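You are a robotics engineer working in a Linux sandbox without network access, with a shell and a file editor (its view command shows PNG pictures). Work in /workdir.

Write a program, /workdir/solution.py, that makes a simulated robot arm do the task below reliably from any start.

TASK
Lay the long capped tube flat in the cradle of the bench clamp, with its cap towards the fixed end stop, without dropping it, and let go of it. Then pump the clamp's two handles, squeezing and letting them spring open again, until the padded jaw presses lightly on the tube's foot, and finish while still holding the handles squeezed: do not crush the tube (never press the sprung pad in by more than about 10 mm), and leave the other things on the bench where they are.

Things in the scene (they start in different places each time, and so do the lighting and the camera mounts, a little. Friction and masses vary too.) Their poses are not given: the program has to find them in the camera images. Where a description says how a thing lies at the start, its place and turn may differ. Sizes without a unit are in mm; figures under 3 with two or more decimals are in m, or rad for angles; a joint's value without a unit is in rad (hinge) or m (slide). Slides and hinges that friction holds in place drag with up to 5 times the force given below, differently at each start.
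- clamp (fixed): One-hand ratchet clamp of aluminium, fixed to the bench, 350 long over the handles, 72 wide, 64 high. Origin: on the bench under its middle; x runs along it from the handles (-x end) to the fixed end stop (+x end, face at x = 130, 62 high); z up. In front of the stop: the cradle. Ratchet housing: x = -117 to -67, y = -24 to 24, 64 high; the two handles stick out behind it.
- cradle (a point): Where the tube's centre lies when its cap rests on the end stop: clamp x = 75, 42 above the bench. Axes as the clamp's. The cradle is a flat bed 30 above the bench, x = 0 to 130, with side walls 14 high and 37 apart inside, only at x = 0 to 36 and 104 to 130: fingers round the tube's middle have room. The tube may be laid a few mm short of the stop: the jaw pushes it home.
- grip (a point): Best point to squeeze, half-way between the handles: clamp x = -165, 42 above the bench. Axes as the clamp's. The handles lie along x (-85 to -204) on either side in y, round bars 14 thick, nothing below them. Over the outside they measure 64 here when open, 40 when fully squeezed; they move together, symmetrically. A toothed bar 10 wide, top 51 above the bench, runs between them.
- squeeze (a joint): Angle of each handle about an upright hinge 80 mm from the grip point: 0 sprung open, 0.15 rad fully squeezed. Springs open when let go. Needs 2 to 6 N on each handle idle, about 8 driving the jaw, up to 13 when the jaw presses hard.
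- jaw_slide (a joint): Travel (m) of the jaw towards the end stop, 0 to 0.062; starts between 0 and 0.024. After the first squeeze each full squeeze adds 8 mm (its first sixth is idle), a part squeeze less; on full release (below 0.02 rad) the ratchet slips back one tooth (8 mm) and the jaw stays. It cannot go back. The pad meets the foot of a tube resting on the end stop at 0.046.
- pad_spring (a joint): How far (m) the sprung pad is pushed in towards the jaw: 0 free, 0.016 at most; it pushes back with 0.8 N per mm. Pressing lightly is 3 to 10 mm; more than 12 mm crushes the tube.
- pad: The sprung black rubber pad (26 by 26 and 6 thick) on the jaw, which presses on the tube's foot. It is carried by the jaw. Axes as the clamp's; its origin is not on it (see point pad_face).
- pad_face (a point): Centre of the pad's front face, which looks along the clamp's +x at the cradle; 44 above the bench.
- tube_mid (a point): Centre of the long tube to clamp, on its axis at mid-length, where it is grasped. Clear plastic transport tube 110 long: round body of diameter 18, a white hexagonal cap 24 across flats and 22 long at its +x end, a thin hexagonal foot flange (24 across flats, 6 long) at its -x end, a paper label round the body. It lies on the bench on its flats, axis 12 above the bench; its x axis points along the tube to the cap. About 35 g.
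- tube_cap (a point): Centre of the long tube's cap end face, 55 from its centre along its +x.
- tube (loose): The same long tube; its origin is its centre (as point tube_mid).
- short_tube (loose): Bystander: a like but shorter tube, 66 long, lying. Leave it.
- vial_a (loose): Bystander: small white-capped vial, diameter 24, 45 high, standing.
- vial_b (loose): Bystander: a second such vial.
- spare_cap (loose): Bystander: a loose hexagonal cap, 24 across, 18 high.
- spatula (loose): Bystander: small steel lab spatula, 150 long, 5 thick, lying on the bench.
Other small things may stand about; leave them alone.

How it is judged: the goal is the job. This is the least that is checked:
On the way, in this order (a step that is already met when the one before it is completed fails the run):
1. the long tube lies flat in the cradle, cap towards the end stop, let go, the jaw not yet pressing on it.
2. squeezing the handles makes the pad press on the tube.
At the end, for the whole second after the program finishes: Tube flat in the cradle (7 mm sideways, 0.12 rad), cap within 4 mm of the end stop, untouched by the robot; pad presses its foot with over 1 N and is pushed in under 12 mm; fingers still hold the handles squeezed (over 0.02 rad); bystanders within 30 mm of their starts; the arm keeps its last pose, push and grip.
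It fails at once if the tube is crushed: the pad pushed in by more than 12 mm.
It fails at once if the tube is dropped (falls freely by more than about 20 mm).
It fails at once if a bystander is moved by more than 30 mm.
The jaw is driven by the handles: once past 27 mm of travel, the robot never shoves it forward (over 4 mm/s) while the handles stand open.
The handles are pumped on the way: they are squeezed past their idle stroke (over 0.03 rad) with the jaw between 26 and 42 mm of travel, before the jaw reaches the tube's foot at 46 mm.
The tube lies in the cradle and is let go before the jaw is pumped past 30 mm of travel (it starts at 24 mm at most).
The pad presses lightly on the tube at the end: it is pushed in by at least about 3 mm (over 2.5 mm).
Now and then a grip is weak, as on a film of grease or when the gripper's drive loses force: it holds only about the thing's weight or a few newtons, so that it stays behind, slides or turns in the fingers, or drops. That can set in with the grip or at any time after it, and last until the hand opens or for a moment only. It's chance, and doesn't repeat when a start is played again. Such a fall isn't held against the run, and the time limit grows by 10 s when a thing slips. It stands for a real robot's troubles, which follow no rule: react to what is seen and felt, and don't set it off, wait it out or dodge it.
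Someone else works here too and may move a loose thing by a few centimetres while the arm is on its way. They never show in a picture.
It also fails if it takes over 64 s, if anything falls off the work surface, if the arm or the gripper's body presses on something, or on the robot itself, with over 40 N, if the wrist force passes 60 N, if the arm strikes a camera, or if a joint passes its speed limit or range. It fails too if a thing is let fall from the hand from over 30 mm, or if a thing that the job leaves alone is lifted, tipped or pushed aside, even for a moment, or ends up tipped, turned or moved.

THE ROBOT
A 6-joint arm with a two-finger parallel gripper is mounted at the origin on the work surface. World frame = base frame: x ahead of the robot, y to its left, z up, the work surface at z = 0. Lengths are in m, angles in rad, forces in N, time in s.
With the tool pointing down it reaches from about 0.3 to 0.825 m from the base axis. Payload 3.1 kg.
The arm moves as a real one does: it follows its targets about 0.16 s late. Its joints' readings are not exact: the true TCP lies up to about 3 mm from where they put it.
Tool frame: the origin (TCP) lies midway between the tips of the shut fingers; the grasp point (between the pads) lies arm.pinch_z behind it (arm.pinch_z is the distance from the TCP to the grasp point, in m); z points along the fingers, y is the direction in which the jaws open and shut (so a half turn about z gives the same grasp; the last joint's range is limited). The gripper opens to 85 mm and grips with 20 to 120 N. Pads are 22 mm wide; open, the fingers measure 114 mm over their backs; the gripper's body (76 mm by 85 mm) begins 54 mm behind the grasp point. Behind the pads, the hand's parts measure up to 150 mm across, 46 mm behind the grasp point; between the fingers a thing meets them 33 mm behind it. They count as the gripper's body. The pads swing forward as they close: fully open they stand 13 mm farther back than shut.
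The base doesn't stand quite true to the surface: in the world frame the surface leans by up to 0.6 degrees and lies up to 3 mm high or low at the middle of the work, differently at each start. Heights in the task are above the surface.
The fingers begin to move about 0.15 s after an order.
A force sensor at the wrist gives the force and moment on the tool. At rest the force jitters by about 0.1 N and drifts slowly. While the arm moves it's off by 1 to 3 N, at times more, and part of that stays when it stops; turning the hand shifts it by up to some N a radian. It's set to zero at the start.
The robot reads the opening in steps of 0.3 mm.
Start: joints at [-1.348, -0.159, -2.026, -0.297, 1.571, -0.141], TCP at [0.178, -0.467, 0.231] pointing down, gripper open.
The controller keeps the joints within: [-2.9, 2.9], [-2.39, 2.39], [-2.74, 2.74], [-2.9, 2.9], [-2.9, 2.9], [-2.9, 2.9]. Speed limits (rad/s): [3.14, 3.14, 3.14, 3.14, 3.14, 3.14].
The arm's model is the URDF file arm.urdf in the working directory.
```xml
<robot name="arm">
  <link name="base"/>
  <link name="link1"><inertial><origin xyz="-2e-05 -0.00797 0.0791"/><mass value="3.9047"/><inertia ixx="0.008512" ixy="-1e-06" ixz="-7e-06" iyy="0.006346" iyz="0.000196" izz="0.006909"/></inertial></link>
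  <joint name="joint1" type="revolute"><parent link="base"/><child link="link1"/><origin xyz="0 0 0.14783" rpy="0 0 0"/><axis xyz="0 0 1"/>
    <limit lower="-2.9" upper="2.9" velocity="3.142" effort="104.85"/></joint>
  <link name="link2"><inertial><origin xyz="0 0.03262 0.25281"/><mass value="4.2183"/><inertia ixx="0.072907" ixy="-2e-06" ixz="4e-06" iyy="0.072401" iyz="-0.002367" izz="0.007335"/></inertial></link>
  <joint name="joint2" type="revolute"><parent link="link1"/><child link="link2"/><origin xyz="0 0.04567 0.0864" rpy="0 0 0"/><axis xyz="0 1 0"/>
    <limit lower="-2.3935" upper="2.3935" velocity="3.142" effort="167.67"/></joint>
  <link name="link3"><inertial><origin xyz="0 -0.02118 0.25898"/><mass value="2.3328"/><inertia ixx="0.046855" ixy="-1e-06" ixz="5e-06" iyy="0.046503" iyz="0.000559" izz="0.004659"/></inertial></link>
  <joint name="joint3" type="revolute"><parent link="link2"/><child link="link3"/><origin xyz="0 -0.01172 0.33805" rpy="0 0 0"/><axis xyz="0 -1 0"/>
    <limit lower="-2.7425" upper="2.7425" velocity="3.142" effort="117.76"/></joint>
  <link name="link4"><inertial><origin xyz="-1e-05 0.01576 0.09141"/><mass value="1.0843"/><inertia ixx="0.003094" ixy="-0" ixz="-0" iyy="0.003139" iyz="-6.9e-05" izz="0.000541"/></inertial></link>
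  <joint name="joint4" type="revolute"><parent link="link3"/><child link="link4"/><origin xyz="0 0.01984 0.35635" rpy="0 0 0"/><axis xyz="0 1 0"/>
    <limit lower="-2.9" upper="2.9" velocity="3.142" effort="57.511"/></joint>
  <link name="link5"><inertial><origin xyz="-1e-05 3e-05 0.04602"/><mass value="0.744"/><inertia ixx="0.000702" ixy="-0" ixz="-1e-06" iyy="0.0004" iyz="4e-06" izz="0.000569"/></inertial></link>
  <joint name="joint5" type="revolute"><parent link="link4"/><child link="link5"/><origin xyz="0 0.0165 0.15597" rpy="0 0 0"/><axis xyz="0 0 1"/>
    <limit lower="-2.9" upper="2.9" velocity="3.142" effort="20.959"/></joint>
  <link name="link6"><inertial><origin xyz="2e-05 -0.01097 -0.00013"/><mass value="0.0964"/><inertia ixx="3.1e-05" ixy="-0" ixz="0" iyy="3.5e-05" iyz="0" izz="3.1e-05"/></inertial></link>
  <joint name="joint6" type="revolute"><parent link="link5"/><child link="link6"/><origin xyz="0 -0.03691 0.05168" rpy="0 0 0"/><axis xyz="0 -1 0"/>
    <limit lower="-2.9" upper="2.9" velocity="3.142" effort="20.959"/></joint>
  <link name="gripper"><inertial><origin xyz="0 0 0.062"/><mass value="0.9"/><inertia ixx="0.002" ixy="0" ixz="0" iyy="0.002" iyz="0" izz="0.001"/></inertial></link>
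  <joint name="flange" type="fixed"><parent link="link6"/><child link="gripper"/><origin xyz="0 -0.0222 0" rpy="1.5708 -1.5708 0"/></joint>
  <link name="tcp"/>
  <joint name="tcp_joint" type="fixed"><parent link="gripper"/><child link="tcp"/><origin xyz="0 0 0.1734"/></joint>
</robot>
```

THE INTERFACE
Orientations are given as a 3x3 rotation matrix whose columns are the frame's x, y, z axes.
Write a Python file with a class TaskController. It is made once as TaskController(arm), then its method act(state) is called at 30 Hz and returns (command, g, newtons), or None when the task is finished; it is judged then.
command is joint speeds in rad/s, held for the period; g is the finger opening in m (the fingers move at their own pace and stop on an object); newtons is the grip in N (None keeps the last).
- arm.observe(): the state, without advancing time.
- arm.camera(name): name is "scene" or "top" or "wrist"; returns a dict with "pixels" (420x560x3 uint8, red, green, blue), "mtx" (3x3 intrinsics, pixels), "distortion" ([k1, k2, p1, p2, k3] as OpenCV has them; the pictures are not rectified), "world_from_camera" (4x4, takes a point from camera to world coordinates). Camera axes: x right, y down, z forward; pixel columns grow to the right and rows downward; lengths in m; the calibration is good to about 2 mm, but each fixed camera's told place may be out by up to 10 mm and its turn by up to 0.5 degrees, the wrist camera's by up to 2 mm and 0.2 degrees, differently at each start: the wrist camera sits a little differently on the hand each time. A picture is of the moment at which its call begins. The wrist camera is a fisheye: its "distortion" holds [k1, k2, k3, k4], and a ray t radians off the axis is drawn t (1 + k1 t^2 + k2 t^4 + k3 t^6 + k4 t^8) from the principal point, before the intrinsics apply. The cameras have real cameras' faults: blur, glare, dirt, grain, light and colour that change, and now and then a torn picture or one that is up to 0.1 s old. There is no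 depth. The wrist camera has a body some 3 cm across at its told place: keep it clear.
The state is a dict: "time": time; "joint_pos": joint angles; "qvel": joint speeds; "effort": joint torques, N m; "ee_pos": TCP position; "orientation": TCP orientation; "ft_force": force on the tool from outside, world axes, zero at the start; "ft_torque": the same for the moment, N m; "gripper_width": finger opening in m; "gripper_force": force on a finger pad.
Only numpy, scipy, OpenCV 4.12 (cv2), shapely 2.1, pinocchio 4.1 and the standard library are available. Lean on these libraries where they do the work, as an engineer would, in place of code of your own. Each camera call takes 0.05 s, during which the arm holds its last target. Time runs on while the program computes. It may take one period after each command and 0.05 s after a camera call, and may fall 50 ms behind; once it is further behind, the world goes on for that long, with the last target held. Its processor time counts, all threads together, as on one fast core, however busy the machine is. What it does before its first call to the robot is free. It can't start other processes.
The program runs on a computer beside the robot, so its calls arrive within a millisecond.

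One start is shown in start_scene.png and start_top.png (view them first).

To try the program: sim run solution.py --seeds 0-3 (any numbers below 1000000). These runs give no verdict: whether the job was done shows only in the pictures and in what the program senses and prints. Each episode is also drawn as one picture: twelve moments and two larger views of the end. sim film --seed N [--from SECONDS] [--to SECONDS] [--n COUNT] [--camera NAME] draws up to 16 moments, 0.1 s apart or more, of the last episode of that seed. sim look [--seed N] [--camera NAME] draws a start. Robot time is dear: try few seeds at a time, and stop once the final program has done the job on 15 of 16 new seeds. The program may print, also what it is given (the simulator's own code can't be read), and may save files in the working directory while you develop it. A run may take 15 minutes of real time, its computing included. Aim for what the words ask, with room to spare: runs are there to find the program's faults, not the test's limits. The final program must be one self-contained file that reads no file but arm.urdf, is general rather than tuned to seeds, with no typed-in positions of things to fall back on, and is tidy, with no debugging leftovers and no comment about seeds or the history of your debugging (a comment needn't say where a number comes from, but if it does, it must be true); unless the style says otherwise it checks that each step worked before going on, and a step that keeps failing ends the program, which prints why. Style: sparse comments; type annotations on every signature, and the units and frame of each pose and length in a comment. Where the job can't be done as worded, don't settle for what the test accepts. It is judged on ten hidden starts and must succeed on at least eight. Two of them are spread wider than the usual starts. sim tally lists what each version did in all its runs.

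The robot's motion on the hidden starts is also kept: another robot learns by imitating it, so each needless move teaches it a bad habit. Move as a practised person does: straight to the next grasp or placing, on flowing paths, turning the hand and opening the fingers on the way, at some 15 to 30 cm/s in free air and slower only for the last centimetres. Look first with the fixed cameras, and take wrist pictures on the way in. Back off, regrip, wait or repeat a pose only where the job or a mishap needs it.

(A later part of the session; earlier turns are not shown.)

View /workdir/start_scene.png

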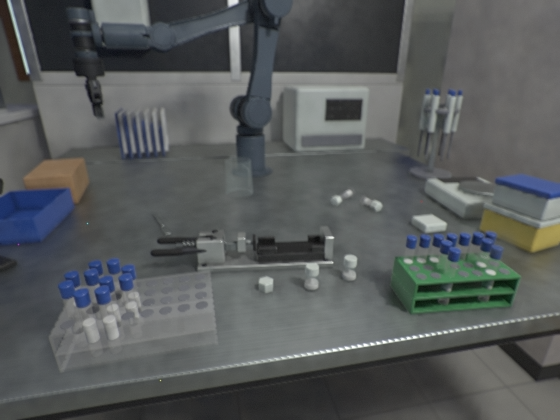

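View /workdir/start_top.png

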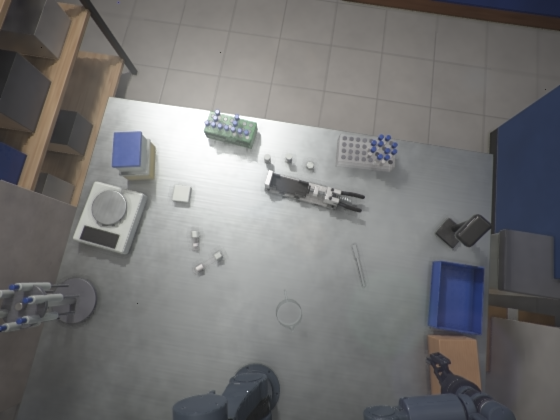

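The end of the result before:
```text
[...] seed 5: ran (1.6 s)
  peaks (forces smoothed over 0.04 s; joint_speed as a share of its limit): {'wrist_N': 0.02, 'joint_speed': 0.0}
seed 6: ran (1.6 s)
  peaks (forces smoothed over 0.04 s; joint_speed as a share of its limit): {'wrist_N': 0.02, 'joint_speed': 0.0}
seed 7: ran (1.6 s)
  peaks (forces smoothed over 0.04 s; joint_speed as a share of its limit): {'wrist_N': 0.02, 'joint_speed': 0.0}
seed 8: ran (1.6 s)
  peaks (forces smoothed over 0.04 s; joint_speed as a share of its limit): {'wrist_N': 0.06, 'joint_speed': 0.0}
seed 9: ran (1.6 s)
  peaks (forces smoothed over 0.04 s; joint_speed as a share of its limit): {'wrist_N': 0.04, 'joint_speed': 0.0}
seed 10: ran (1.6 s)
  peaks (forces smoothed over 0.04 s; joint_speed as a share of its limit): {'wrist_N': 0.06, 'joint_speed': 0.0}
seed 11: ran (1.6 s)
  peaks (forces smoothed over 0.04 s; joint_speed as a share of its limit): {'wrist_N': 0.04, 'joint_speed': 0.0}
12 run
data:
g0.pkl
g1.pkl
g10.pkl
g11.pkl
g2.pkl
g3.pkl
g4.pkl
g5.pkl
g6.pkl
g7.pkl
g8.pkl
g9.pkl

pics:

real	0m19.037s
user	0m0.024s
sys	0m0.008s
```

```bash
cd /workdir; cat > dev/v.py <<'E'
import pickle, numpy as np, cv2
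def proj(c,P):
    T=c['world_from_camera']; pc=(P-T[:3,3])@T[:3,:3]
    sh=pc.shape[:-1]; pc=pc.reshape(-1,1,3)
    if len(c['distortion'])==4:
        u,_=cv2.fisheye.projectPoints(pc,np.zeros(3),np.zeros(3),c['mtx'],c['distortion'])
    else: u,_=cv2.projectPoints(pc,np.zeros(3),np.zeros(3),c['mtx'],c['distortion'])
    return u.reshape(*sh,2).astype(np.float32)
def ortho(c,x0,x1,y0,y1,z,r):
    X,Y=np.meshgrid(np.arange(x1,x0,-r),np.arange(y1,y0,-r),indexing='ij')
    u=proj(c,np.stack([X,Y,0*X+z],-1))
    return cv2.remap(c['pixels'][...,::-1],u[...,0],u[...,1],cv2.INTER_CUBIC)
if __name__=='__main__':
    D=[pickle.load(open(f'data/g{k}.pkl','rb')) for k in range(12)]
    ims=[ortho(d['top'][0],.2,.95,-.5,.5,.02,.0015) for d in D]
    for j in range(2):
        cv2.imwrite(f'pics/o{j}.png',np.vstack([np.hstack(ims[6*j+i*3:6*j+i*3+3]) for i in range(2)]))
    cv2.imwrite('pics/s.png',np.vstack([np.hstack([d['scene'][0]['pixels'][...,::-1] for d in D[i*3:i*3+3]]) for i in range(4)]))
    cv2.imwrite('pics/w.png',D[0]['wrist'][0]['pixels'][...,::-1])
    for d in D: print(d['top'][0]['world_from_camera'][:3,3].round(3),d['scene'][0]['world_from_camera'][:3,3].round(3), d['st']['joint_pos'].round(2))
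    for d in D[:4]:
        T=np.eye(4);T[:3,:3]=d['st']['orientation'];T[:3,3]=d['st']['ee_pos']
        print((np.linalg.inv(T)@d['wrist'][0]['world_from_camera']).round(4))
E
python3 dev/v.py
```

View /workdir/pics/o0.png

View /workdir/pics/o1.png

View /workdir/pics/s.png

View /workdir/pics/w.png

```text
[0.356 0.008 1.203] [ 1.299 -0.146  0.345] [-1.35 -0.16 -2.03 -0.29  1.57 -0.14]
[ 0.359 -0.003  1.2  ] [ 1.297 -0.159  0.351] [-1.35 -0.16 -2.03 -0.29  1.57 -0.14]
[ 0.366 -0.017  1.179] [ 1.282 -0.155  0.365] [-1.35 -0.16 -2.03 -0.29  1.57 -0.14]
[0.354 0.002 1.196] [ 1.289 -0.173  0.315] [-1.35 -0.16 -2.03 -0.29  1.57 -0.14]
[ 0.353 -0.01   1.2  ] [ 1.3   -0.133  0.349] [-1.35 -0.16 -2.03 -0.29  1.57 -0.14]
[ 0.39  -0.015  1.194] [ 1.287 -0.156  0.352] [-1.35 -0.16 -2.03 -0.29  1.57 -0.14]
[0.356 0.002 1.184] [ 1.29  -0.165  0.345] [-1.35 -0.16 -2.03 -0.29  1.57 -0.14]
[ 0.334 -0.02   1.179] [ 1.273 -0.169  0.325] [-1.35 -0.16 -2.03 -0.29  1.57 -0.14]
[0.382 0.008 1.194] [ 1.319 -0.151  0.318] [-1.35 -0.16 -2.03 -0.29  1.57 -0.14]
[ 0.391 -0.016  1.208] [ 1.287 -0.145  0.343] [-1.35 -0.16 -2.03 -0.29  1.57 -0.14]
[0.367 0.006 1.202] [ 1.289 -0.142  0.329] [-1.35 -0.16 -2.03 -0.29  1.57 -0.14]
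[ 0.346 -0.004  1.203] [ 1.274 -0.134  0.346] [-1.35 -0.16 -2.03 -0.29  1.57 -0.14]
[[ 2.000e-04 -9.661e-01 -2.582e-01  6.490e-02]
 [ 1.000e+00  3.000e-04 -5.000e-04  1.380e-02]
 [ 5.000e-04 -2.582e-01  9.661e-01 -1.421e-01]
 [ 0.000e+00  0.000e+00  0.000e+00  1.000e+00]]
[[ 2.000e-04 -9.661e-01 -2.581e-01  6.500e-02]
 [ 1.000e+00  3.000e-04 -4.000e-04  1.380e-02]
 [ 5.000e-04 -2.581e-01  9.661e-01 -1.422e-01]
 [ 0.000e+00  0.000e+00  0.000e+00  1.000e+00]]
[[ 2.000e-04 -9.661e-01 -2.583e-01  6.490e-02]
 [ 1.000e+00  3.000e-04 -5.000e-04  1.380e-02]
 [ 5.000e-04 -2.583e-01  9.661e-01 -1.420e-01]
 [ 0.000e+00  0.000e+00  0.000e+00  1.000e+00]]
[[ 2.000e-04 -9.661e-01 -2.582e-01  6.490e-02]
 [ 1.000e+00  4.000e-04 -4.000e-04  1.370e-02]
 [ 5.000e-04 -2.582e-01  9.661e-01 -1.421e-01]
 [ 0.000e+00  0.000e+00  0.000e+00  1.000e+00]]
```

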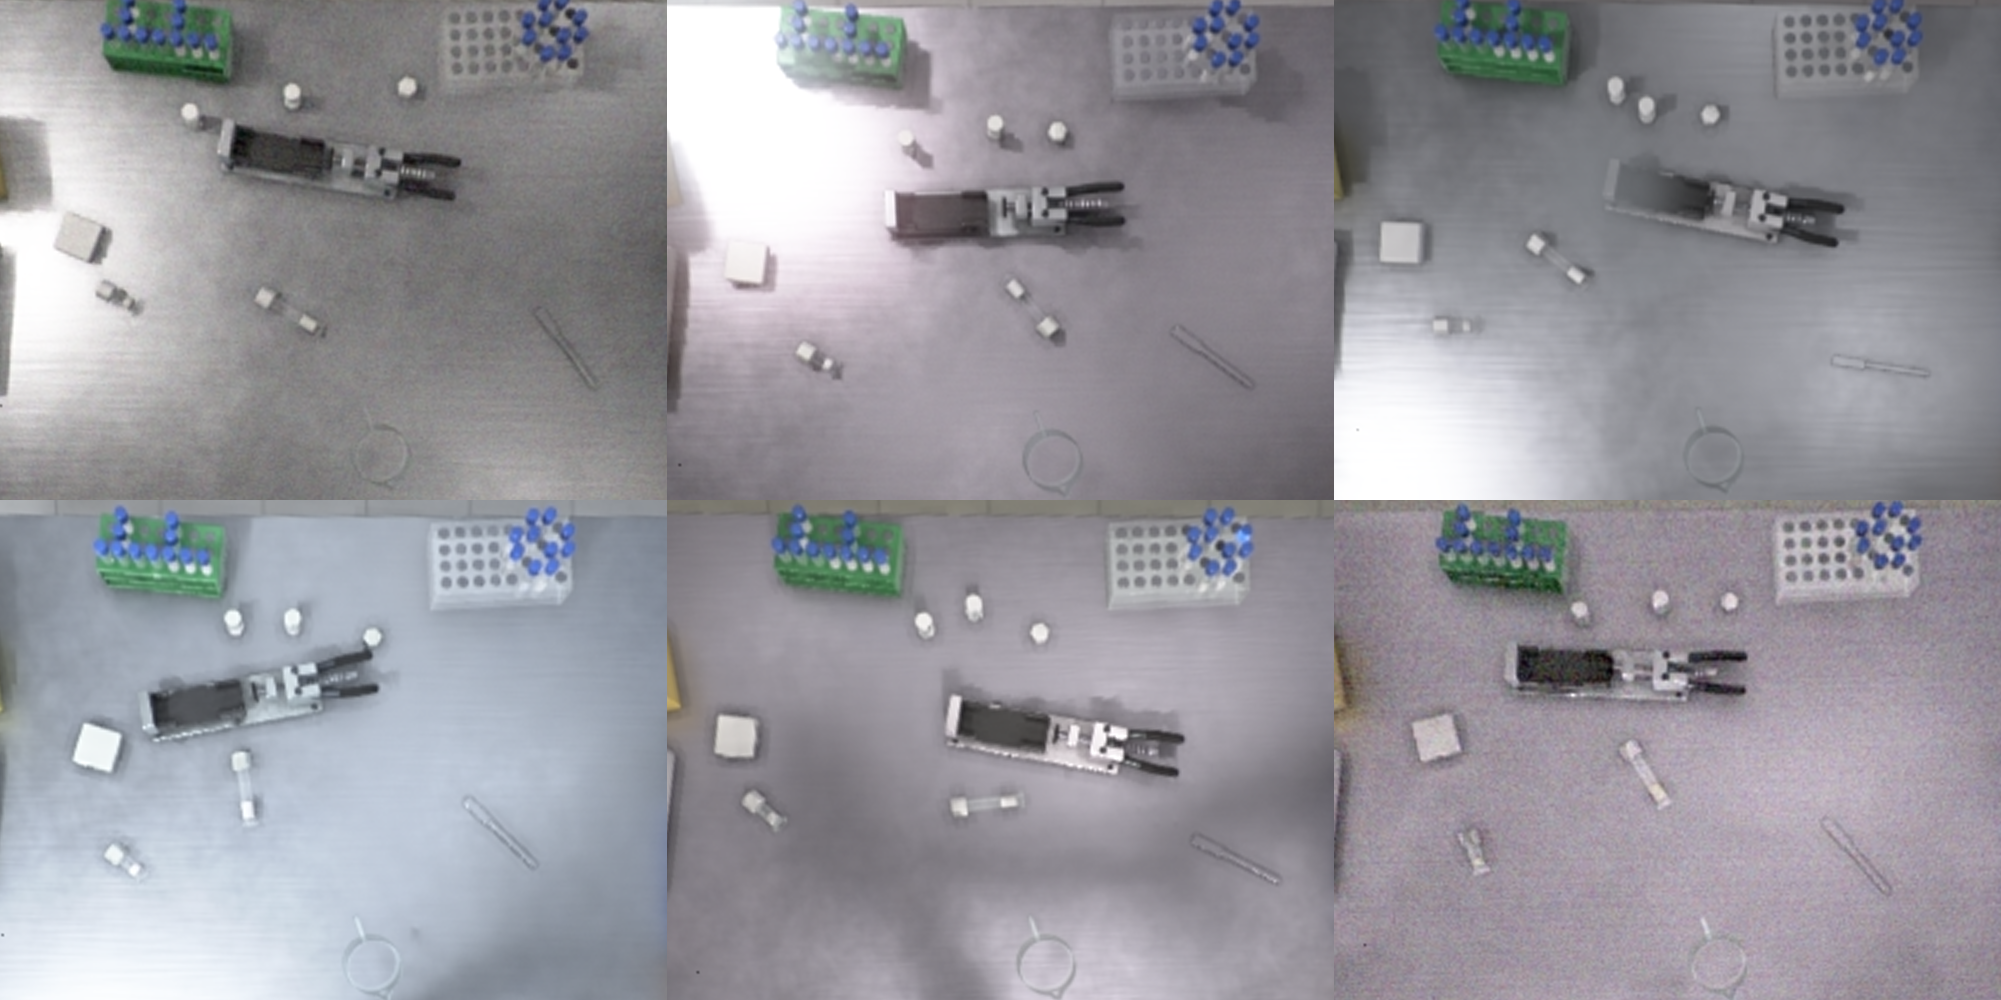

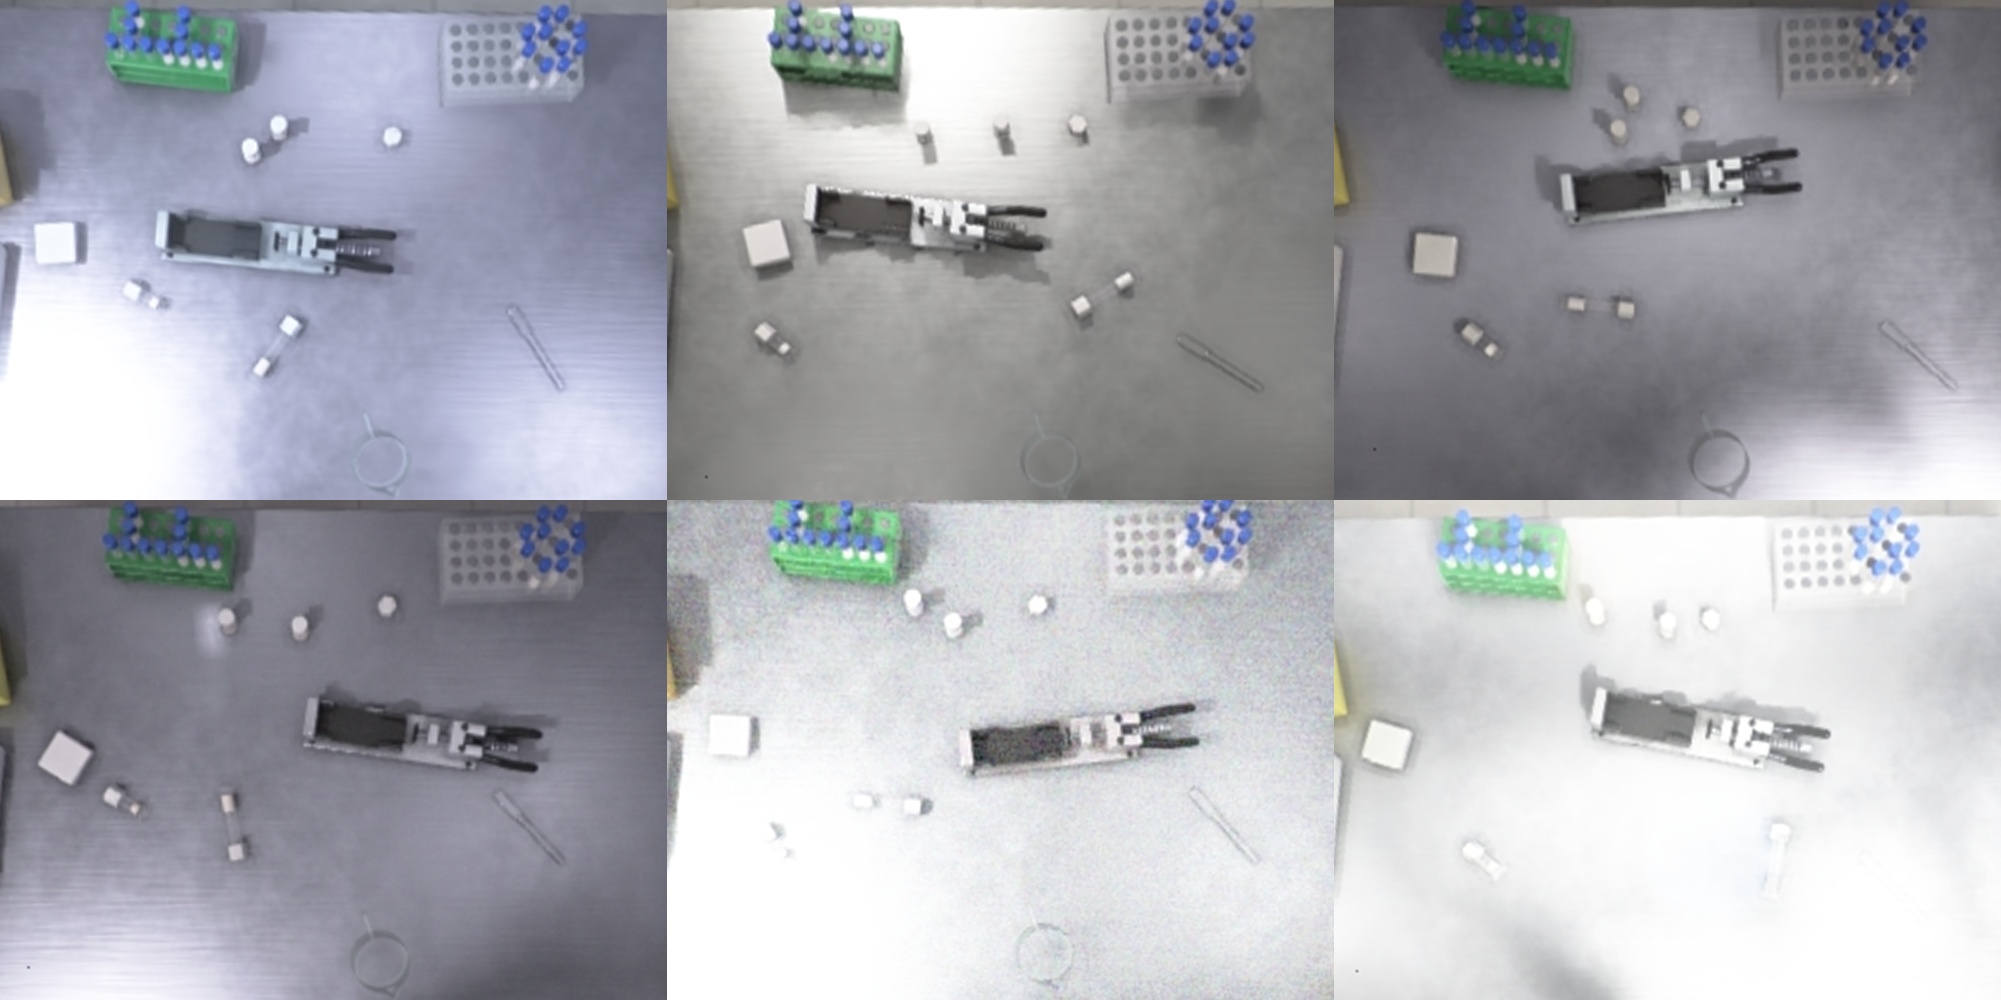

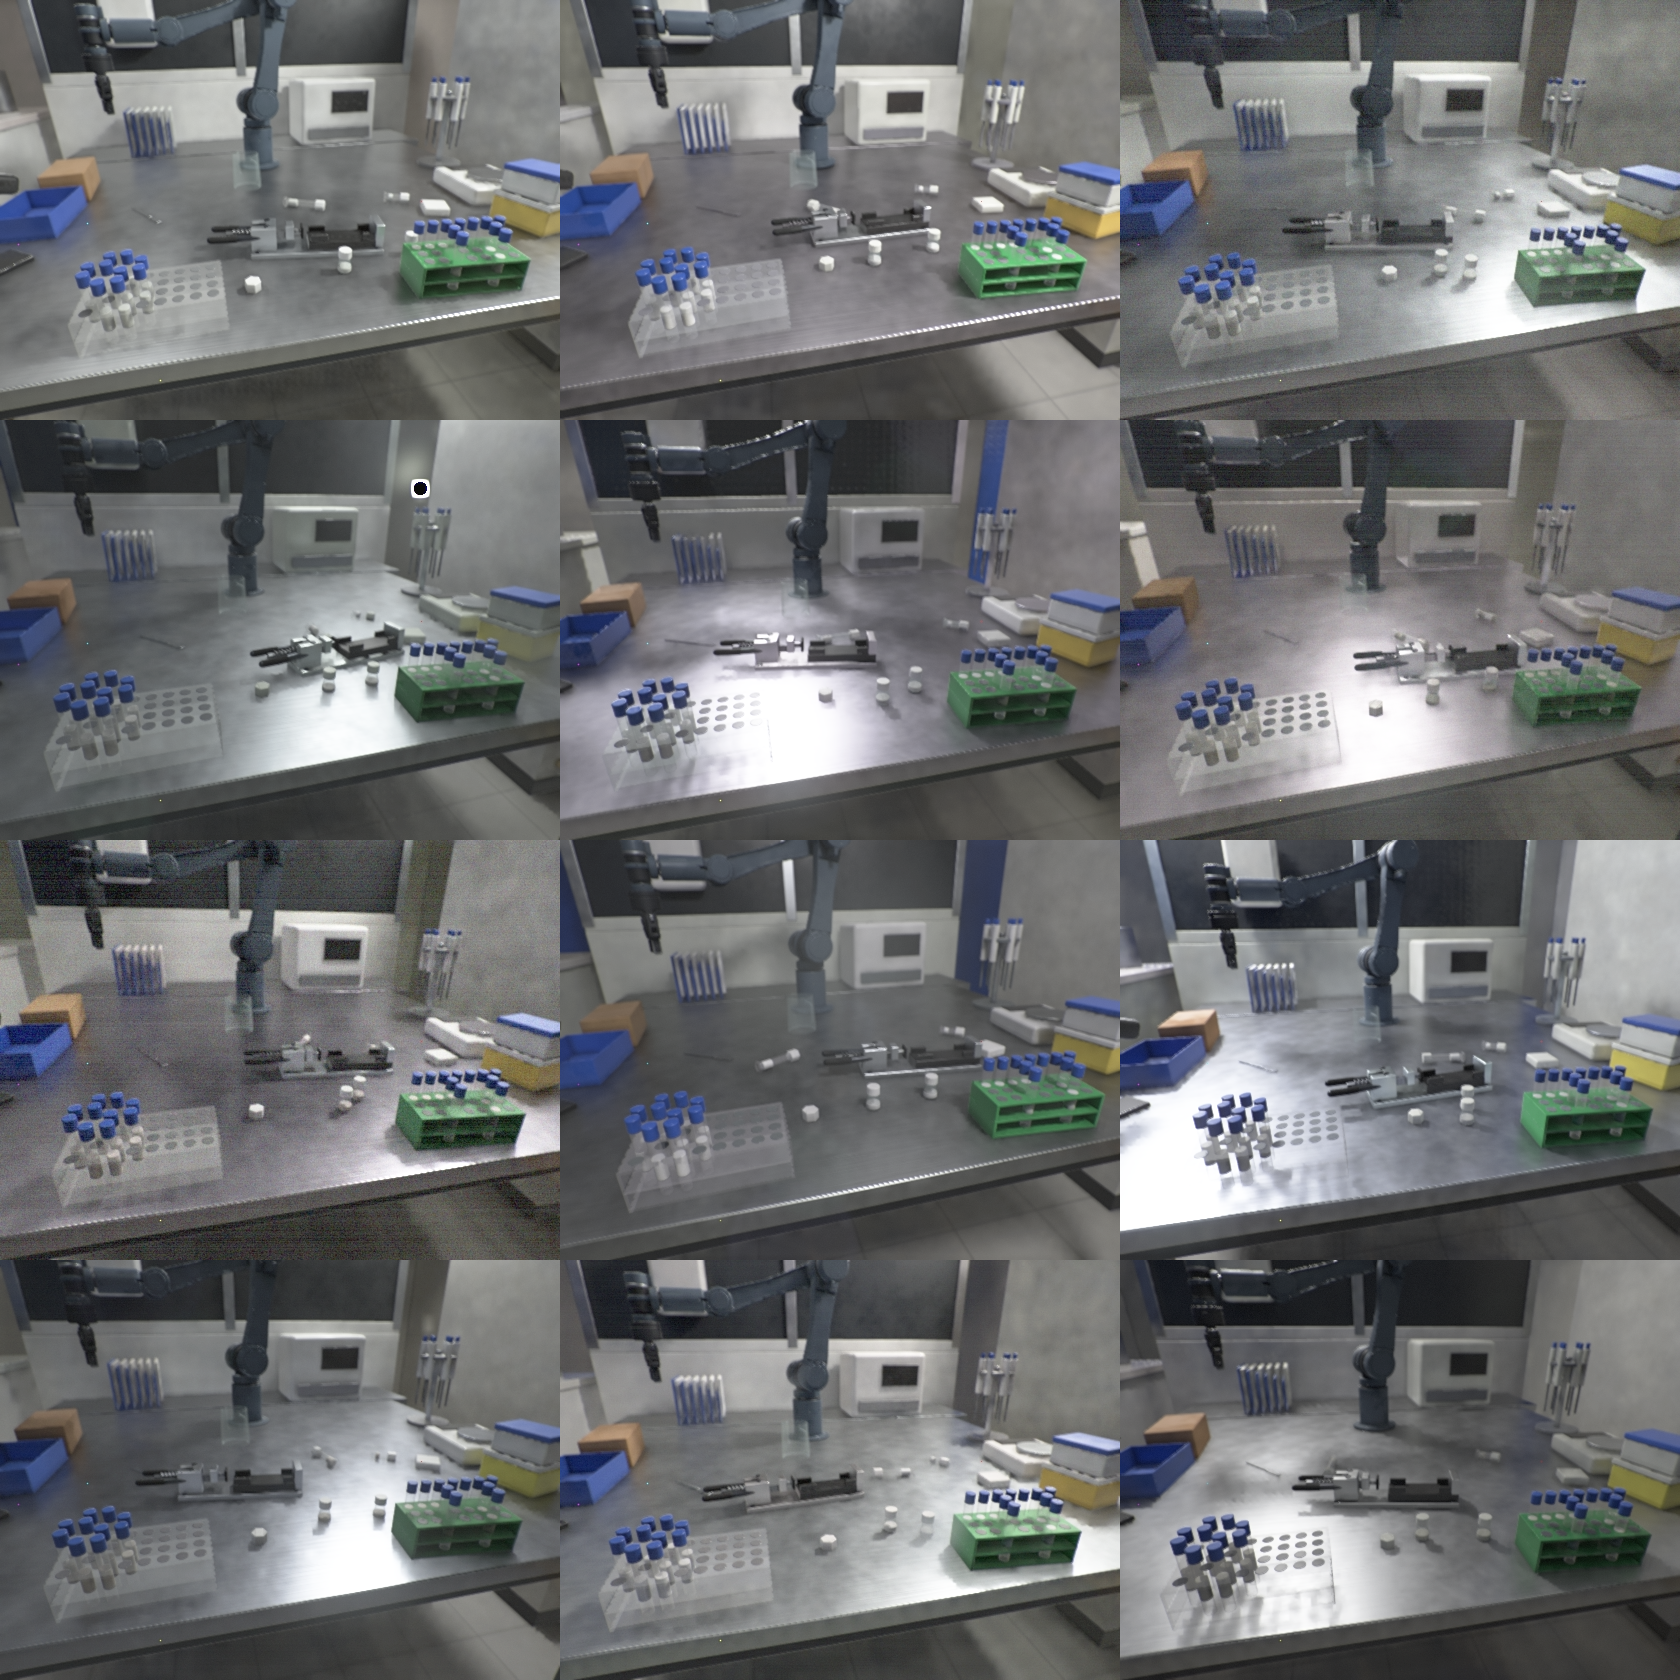

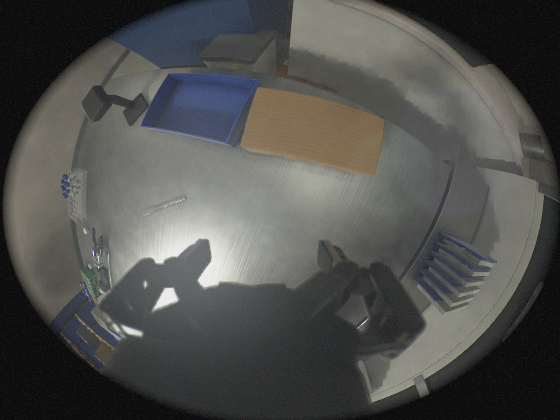

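```bash
cd /workdir; cat > dev/fly.py <<'E'
import pickle, os, time, numpy as np, pinocchio as pin
DT=1/30
def down(y): return np.array([[np.cos(y),np.sin(y),0],[np.sin(y),-np.cos(y),0],[0,0,-1.]])
class TaskController:
    def __init__(s, arm):
        s.m=pin.buildModelFromUrdf('arm.urdf'); s.d=s.m.createData(); s.f=s.m.getFrameId('tcp')
        s.arm=arm; s.g=s.run(); s.log=[]; s.pics=[]; s.w=.085
    def ik(s,p,y):
        q=s.q.copy()
        for _ in range(4):
            pin.framesForwardKinematics(s.m,s.d,q); M=s.d.oMf[s.f]
            e=np.r_[p-M.translation,pin.log3(down(y)@M.rotation.T)]
            q+=np.linalg.solve(pin.computeFrameJacobian(s.m,s.d,q,s.f,pin.LOCAL_WORLD_ALIGNED),e)
        return q
    def move(s,p,y,T,every=0):
        p0,y0=s.p,s.y; n=int(T*30); p=np.array(p)
        for i in range(1,n+1):
            u=i/n; u=u**3*(10-15*u+6*u*u)
            q=s.ik(p0+(p-p0)*u,y0+(y-y0)*u); v=(q-s.q)/DT; s.q=q
            yield v
            if every and i%every==0: s.pic('m')
        s.p,s.y=p,y
    def pic(s,tag,n='wrist'):
        st=s.arm.observe(); c=s.arm.camera(n); c['st']=st; c['tag']=tag; c['name']=n; s.pics.append(c)
    def run(s):
        s.q=s.st['joint_pos'].copy(); s.p=s.st['ee_pos']; R=s.st['orientation']; s.y=np.arctan2(R[1,0],R[0,0])
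        s.pic('s','top'); s.pic('s','scene')
        yield from s.move([.48,0,.17],1.57,3,10)
        for p,y,w in [([.48,0,.17],1.57,.085),([.5,0,.09],1.57,.045),([.65,.1,.09],1.57,.018),([.65,0,.085],1.57,0),([.65,-.1,.085],1.57,.064),([.65,-.2,.085],1.57,.04),([.63,-.1,.085],0,.085)]:
            s.w=w
            yield from s.move(p,y,1.2)
            yield from s.move(p,y,.5)
            s.pic('s')
        s.pic('s','top')
        k=len([f for f in os.listdir('data') if f.startswith('f')])
        pickle.dump((s.log,s.pics),open(f'data/f{k}.pkl','wb'))
    def act(s, st):
        s.st=st
        v=next(s.g,None)
        if v is None: return None
        s.log.append((st,s.q.copy(),s.w))
        return v,s.w,40
E
sim run dev/fly.py --seeds 0-2; cat > dev/a.py <<'E'
import pickle,numpy as np,cv2
np.set_printoptions(precision=4,suppress=True,linewidth=170)
log,pics=pickle.load(open('data/f0.pkl','rb'))
for st,q,w in log[:140:4]+log[140:260:3]: print('%.3f'%st['time'],q-st['joint_pos'],st['qvel'][0].round(2),w,round(st['gripper_width'],4),st['ft_force'].round(1),round(st['gripper_force'],1))
for k in range(3):
    log,pics=pickle.load(open(f'data/f{k}.pkl','rb'))
    P=[c['pixels'][...,::-1] for c in pics if c['name']=='wrist']
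    P=P[4::]
    cv2.imwrite(f'pics/f{k}.png',np.vstack([np.hstack(P[i*3:i*3+3]) for i in range(4)]))
E
python3 dev/a.py
```

View /workdir/pics/f0.png

```text
seed 0: ran (17.15 s)
  peaks (forces smoothed over 0.04 s; joint_speed as a share of its limit): {'wrist_N': 3.7, 'joint_speed': 0.81}
seed 1: ran (17.15 s)
  peaks (forces smoothed over 0.04 s; joint_speed as a share of its limit): {'wrist_N': 3.3, 'joint_speed': 0.81}
seed 2: ran (17.15 s)
  peaks (forces smoothed over 0.04 s; joint_speed as a share of its limit): {'wrist_N': 3.51, 'joint_speed': 0.81}; upsets: ['tube was moved 19 mm at 2.9 s']
seed 0 drawn, picture: /workdir/pics/film_15_0.png
seed 1 drawn, picture: /workdir/pics/film_15_1.png
seed 2 drawn, picture: /workdir/pics/film_15_2.png
3 run
0.000 [ 0.0013 -0.0073 -0.0148 -0.0218 -0.0028  0.0013] 0.0 0.085 0.0854 [0. 0. 0.] 0.0
0.233 [ 0.0026 -0.0054 -0.0137 -0.0123 -0.0027 -0.0019] 0.0 0.085 0.0854 [-0.1  0.1  0. ] 0.0
0.367 [ 0.0082 -0.0077 -0.0149  0.0003  0.0004 -0.0155] 0.0 0.085 0.0851 [-0.5 -0.  -0.1] 0.0
0.550 [ 0.0152 -0.0144 -0.0211  0.0053  0.0017 -0.0304] 0.04 0.085 0.0851 [-0.2 -0.1 -0.5] 0.0
0.683 [ 0.0289 -0.028  -0.034   0.007   0.0022 -0.0571] 0.08 0.085 0.0851 [-1.1 -0.1  0.1] 0.0
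0.817 [ 0.0446 -0.0408 -0.0458  0.0088  0.0087 -0.0841] 0.18 0.085 0.0851 [-1.1 -0.2  0.2] 0.0
1.000 [ 0.0539 -0.048  -0.0517  0.0119  0.0087 -0.1016] 0.19 0.085 0.0851 [-0.3 -0.2 -0.6] 0.0
1.133 [ 0.0777 -0.0591 -0.0606  0.0166  0.0088 -0.1298] 0.35 0.085 0.0851 [-0.1  0.4 -0.3] 0.0
1.317 [ 0.0761 -0.0495 -0.0517  0.0191  0.0088 -0.1218] 0.45 0.085 0.0851 [-1.8 -0.3 -0.5] 0.0
1.450 [ 0.1085 -0.0536 -0.0561  0.0189  0.008  -0.1511] 0.44 0.085 0.0851 [-1.4 -1.5 -0.1] 0.0
1.583 [ 0.1344 -0.0419 -0.0495  0.0142  0.0085 -0.1602] 0.7 0.085 0.0851 [-1.5  0.6  0.4] 0.0
1.767 [ 0.1309 -0.0156 -0.0332  0.0043  0.0071 -0.1448] 0.48 0.085 0.0851 [-1.9  0.9 -0.5] 0.0
1.900 [ 0.1512  0.0072 -0.0218 -0.013   0.0096 -0.154 ] 0.83 0.085 0.0851 [-1.4 -1.2 -0.1] 0.0
2.083 [ 0.1142  0.0352 -0.0049 -0.0198  0.0006 -0.1232] 0.6 0.085 0.0851 [ 6.8 11.1 -0. ] 0.0
2.217 [ 0.1383  0.0592  0.0091 -0.0298  0.0097 -0.1391] 0.79 0.085 0.0851 [-2.9 -2.8  0.8] 0.0
2.350 [ 0.1212  0.0728  0.0279 -0.0335  0.0087 -0.1365] 0.78 0.085 0.0851 [-2.1 -1.7 -1.2] 0.0
2.533 [ 0.0903  0.0703  0.0328 -0.026   0.0029 -0.112 ] 0.48 0.085 0.0851 [-4.  -2.8  0.3] 0.0
2.667 [ 0.08    0.071   0.0367 -0.0228  0.0028 -0.1064] 0.5 0.085 0.0851 [-1.7 -2.5 -0.3] 0.0
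2.850 [ 0.0434  0.0503  0.0283 -0.011   0.0026 -0.0698] 0.24 0.085 0.0851 [-1.5 -2.4  0.3] 0.0
2.983 [ 0.0383  0.0459  0.027  -0.0077  0.0028 -0.0617] 0.26 0.085 0.0851 [-1.4 -3.5  0.3] 0.0
3.117 [ 0.0233  0.034   0.0202 -0.0026  0.0027 -0.0427] 0.21 0.085 0.0851 [-0.9 -2.8 -0.4] 0.0
3.300 [ 0.009   0.0159  0.006   0.0034  0.0027 -0.0187] 0.06 0.085 0.0851 [-1.2 -3.2 -0.2] 0.0
3.433 [ 0.0039  0.0068 -0.0011  0.0058  0.0027 -0.0076] 0.03 0.085 0.0851 [-1.3 -2.9  0.2] 0.0
3.617 [ 0.0012  0.0013 -0.0054  0.0072  0.0027 -0.001 ] 0.0 0.085 0.0851 [-1.4 -3.  -0.2] 0.0
3.750 [ 0.001   0.0004 -0.0061  0.0074  0.0027 -0.0002] -0.0 0.085 0.0851 [-1.3 -3.  -0.3] 0.0
3.883 [ 0.001   0.0002 -0.0064  0.0075  0.0027 -0.    ] 0.0 0.085 0.0851 [-1.3 -3.1 -0.1] 0.0
4.017 [ 0.001   0.0001 -0.0065  0.0075  0.0027 -0.    ] 0.0 0.085 0.0851 [-1.5 -3.  -0.2] 0.0
4.150 [ 0.0009  0.0001 -0.0066  0.0075  0.0027  0.    ] -0.0 0.085 0.0851 [-1.5 -2.9 -0.1] 0.0
4.283 [ 0.0009  0.0001 -0.0066  0.0075  0.0027 -0.    ] 0.0 0.085 0.0851 [-1.3 -3.  -0.3] 0.0
4.417 [ 0.0009  0.0001 -0.0067  0.0075  0.0027 -0.    ] 0.0 0.085 0.0851 [-1.3 -2.9 -0.1] 0.0
4.550 [ 0.0008  0.0001 -0.0067  0.0075  0.0027 -0.    ] 0.0 0.085 0.0851 [-1.3 -3.  -0. ] 0.0
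4.683 [ 0.0008  0.0001 -0.0067  0.0075  0.0027 -0.    ] 0.0 0.085 0.0851 [-1.5 -3.1  0.1] 0.0
4.817 [ 0.0008  0.0001 -0.0067  0.0075  0.0027 -0.    ] -0.0 0.085 0.0851 [-1.4 -3.  -0.2] 0.0
4.950 [ 0.0009  0.0001 -0.0066  0.0075  0.0027 -0.    ] -0.0 0.085 0.0851 [-1.3 -2.9 -0.1] 0.0
5.083 [ 0.0008  0.0001 -0.0067  0.0075  0.0027 -0.    ] 0.0 0.085 0.0851 [-1.3 -3.  -0.1] 0.0
5.217 [ 0.0008  0.0001 -0.0067  0.0075  0.0027 -0.    ] -0.0 0.085 0.0851 [-1.4 -3.1 -0. ] 0.0
5.367 [ 0.0009  0.0011 -0.0071  0.006   0.0027  0.    ] -0.0 0.045 0.0851 [-1.2 -3.  -0. ] 0.0
5.467 [ 0.001   0.0072 -0.0095 -0.0021  0.0027  0.0002] 0.0 0.045 0.0837 [-1.5 -3.   0.1] 0.0
5.567 [ 0.0014  0.0179 -0.0149 -0.0167  0.0027  0.0006] -0.0 0.045 0.0705 [-1.6 -3.2  0.2] 0.0
5.667 [ 0.0021  0.0318 -0.0226 -0.0347  0.0027  0.0013] -0.0 0.045 0.0563 [-1.1 -2.9  0.5] 0.0
5.767 [ 0.0021  0.046  -0.0275 -0.0512  0.0027  0.0021] 0.01 0.045 0.045 [-0.7 -3.4  0.8] 0.0
5.867 [ 0.0022  0.0568 -0.0261 -0.0641  0.0027  0.003 ] 0.01 0.045 0.045 [-1.2 -3.6  0.2] 0.0
5.967 [ 0.0022  0.063  -0.0244 -0.0688  0.0027  0.0039] 0.01 0.045 0.045 [-0.5 -3.1  1.1] 0.0
6.067 [ 0.0021  0.0622 -0.0213 -0.0655  0.0027  0.0047] 0.01 0.045 0.045 [-1.3 -2.5  0.4] 0.0
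6.167 [ 0.002   0.0542 -0.0179 -0.0545  0.0027  0.0053] 0.01 0.045 0.045 [-1.7 -3.3  0.4] 0.0
6.267 [ 0.0016  0.0402 -0.0149 -0.0381  0.0027  0.0048] 0.01 0.045 0.045 [-1.9 -3.4 -0.2] 0.0
6.367 [ 0.0013  0.0238 -0.0123 -0.0196  0.0027  0.0034] 0.0 0.045 0.045 [-1.4 -3.3 -0.2] 0.0
6.467 [ 0.001   0.0099 -0.0097 -0.0043  0.0027  0.0021] 0.0 0.045 0.045 [-1.6 -3.2 -0.2] 0.0
6.567 [ 0.0009  0.0031 -0.0084  0.0037  0.0027  0.0013] 0.0 0.045 0.045 [-1.5 -3.3 -0.2] 0.0
6.667 [ 0.0008  0.0011 -0.0077  0.0065  0.0027  0.0008] 0.0 0.045 0.045 [-1.1 -3.1 -0. ] 0.0
6.767 [ 0.0008  0.0006 -0.0073  0.0073  0.0027  0.0005] -0.0 0.045 0.045 [-1.3 -3.   0. ] 0.0
6.867 [ 0.0008  0.0004 -0.007   0.0075  0.0027  0.0003] 0.0 0.045 0.045 [-1.3 -2.9  0.1] 0.0
6.967 [ 0.0008  0.0003 -0.0069  0.0076  0.0027  0.0002] 0.0 0.045 0.045 [-1.4 -3.   0. ] 0.0
7.117 [ 0.002   0.0023 -0.0044  0.0078  0.0027  0.0013] 0.0 0.018 0.045 [-1.3 -2.9  0.1] 0.0
7.217 [0.0091 0.014  0.0097 0.0096 0.0027 0.008 ] 0.01 0.018 0.0437 [-1.3 -3.   0.2] 0.0
7.317 [0.0211 0.0351 0.0405 0.0138 0.0027 0.02  ] 0.07 0.018 0.0291 [-2.  -3.1 -0.8] 0.0
7.417 [0.0347 0.0603 0.0711 0.0228 0.0028 0.0334] 0.14 0.018 0.0182 [-2.5 -3.1  0.2] 0.0
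7.517 [0.0461 0.083  0.1004 0.0331 0.0028 0.0442] 0.2 0.018 0.0179 [-1.6 -3.4  0.1] 0.0
7.617 [0.053  0.0983 0.1256 0.0424 0.0027 0.0497] 0.25 0.018 0.0179 [-1.9 -3.4 -0.5] 0.0
7.717 [0.0538 0.1039 0.1393 0.0505 0.0027 0.0493] 0.27 0.018 0.0179 [-1.7 -2.8 -0.2] 0.0
7.817 [0.0483 0.0989 0.1383 0.0544 0.0027 0.0441] 0.27 0.018 0.0179 [-1.  -2.1 -0.3] 0.0
7.917 [0.0393 0.0839 0.1215 0.0524 0.0027 0.0353] 0.23 0.018 0.0179 [-1.4 -1.4  0.9] 0.0
8.017 [0.0278 0.0614 0.0912 0.0444 0.0027 0.0248] 0.19 0.018 0.0179 [-1.2 -3.5 -0.3] 0.0
8.117 [0.0145 0.036  0.0542 0.0328 0.0027 0.0144] 0.16 0.018 0.0179 [-1.2 -2.6  0.3] 0.0
8.217 [0.0063 0.0146 0.022  0.0218 0.0027 0.0061] 0.06 0.018 0.0179 [-1.2 -2.9  0.2] 0.0
8.317 [0.0021 0.0041 0.0045 0.0141 0.0027 0.002 ] 0.02 0.018 0.0179 [-1.2 -2.9  0. ] 0.0
8.417 [ 0.0012  0.0011 -0.0023  0.0108  0.0027  0.0005] 0.0 0.018 0.0179 [-1.3 -3.   0.1] 0.0
8.517 [ 0.0011  0.0004 -0.0047  0.0092  0.0027  0.0001] 0.0 0.018 0.0179 [-1.4 -3.  -0.1] 0.0
8.617 [ 0.001   0.0003 -0.0057  0.0085  0.0028 -0.    ] 0.0 0.018 0.0179 [-1.4 -3.3 -0.1] 0.0
8.717 [ 0.001   0.0002 -0.0061  0.0081  0.0027 -0.0001] -0.0 0.018 0.0179 [-1.3 -3.1  0. ] 0.0
8.867 [ 0.0002  0.     -0.0067  0.0077  0.0027 -0.0008] -0.0 0 0.0179 [-1.3 -3.  -0.2] 0.0
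8.967 [-0.0045 -0.0008 -0.0086  0.0066  0.0027 -0.0055] 0.0 0 0.0166 [-1.4 -3.1 -0. ] 0.0
9.067 [-0.0149 -0.0026 -0.0124  0.0045  0.0027 -0.0159] -0.0 0 0.0023 [-1.4 -3.  -0.2] 0.0
9.167 [-0.0265 -0.0049 -0.018   0.0013  0.0026 -0.0255] -0.1 0 0.0 [-1.2 -2.6 -0.1] 0.0
9.267 [-0.0347 -0.0071 -0.0232 -0.0022  0.0027 -0.0337] -0.16 0 0.0 [-0.6 -2.7  0.7] 0.0
```

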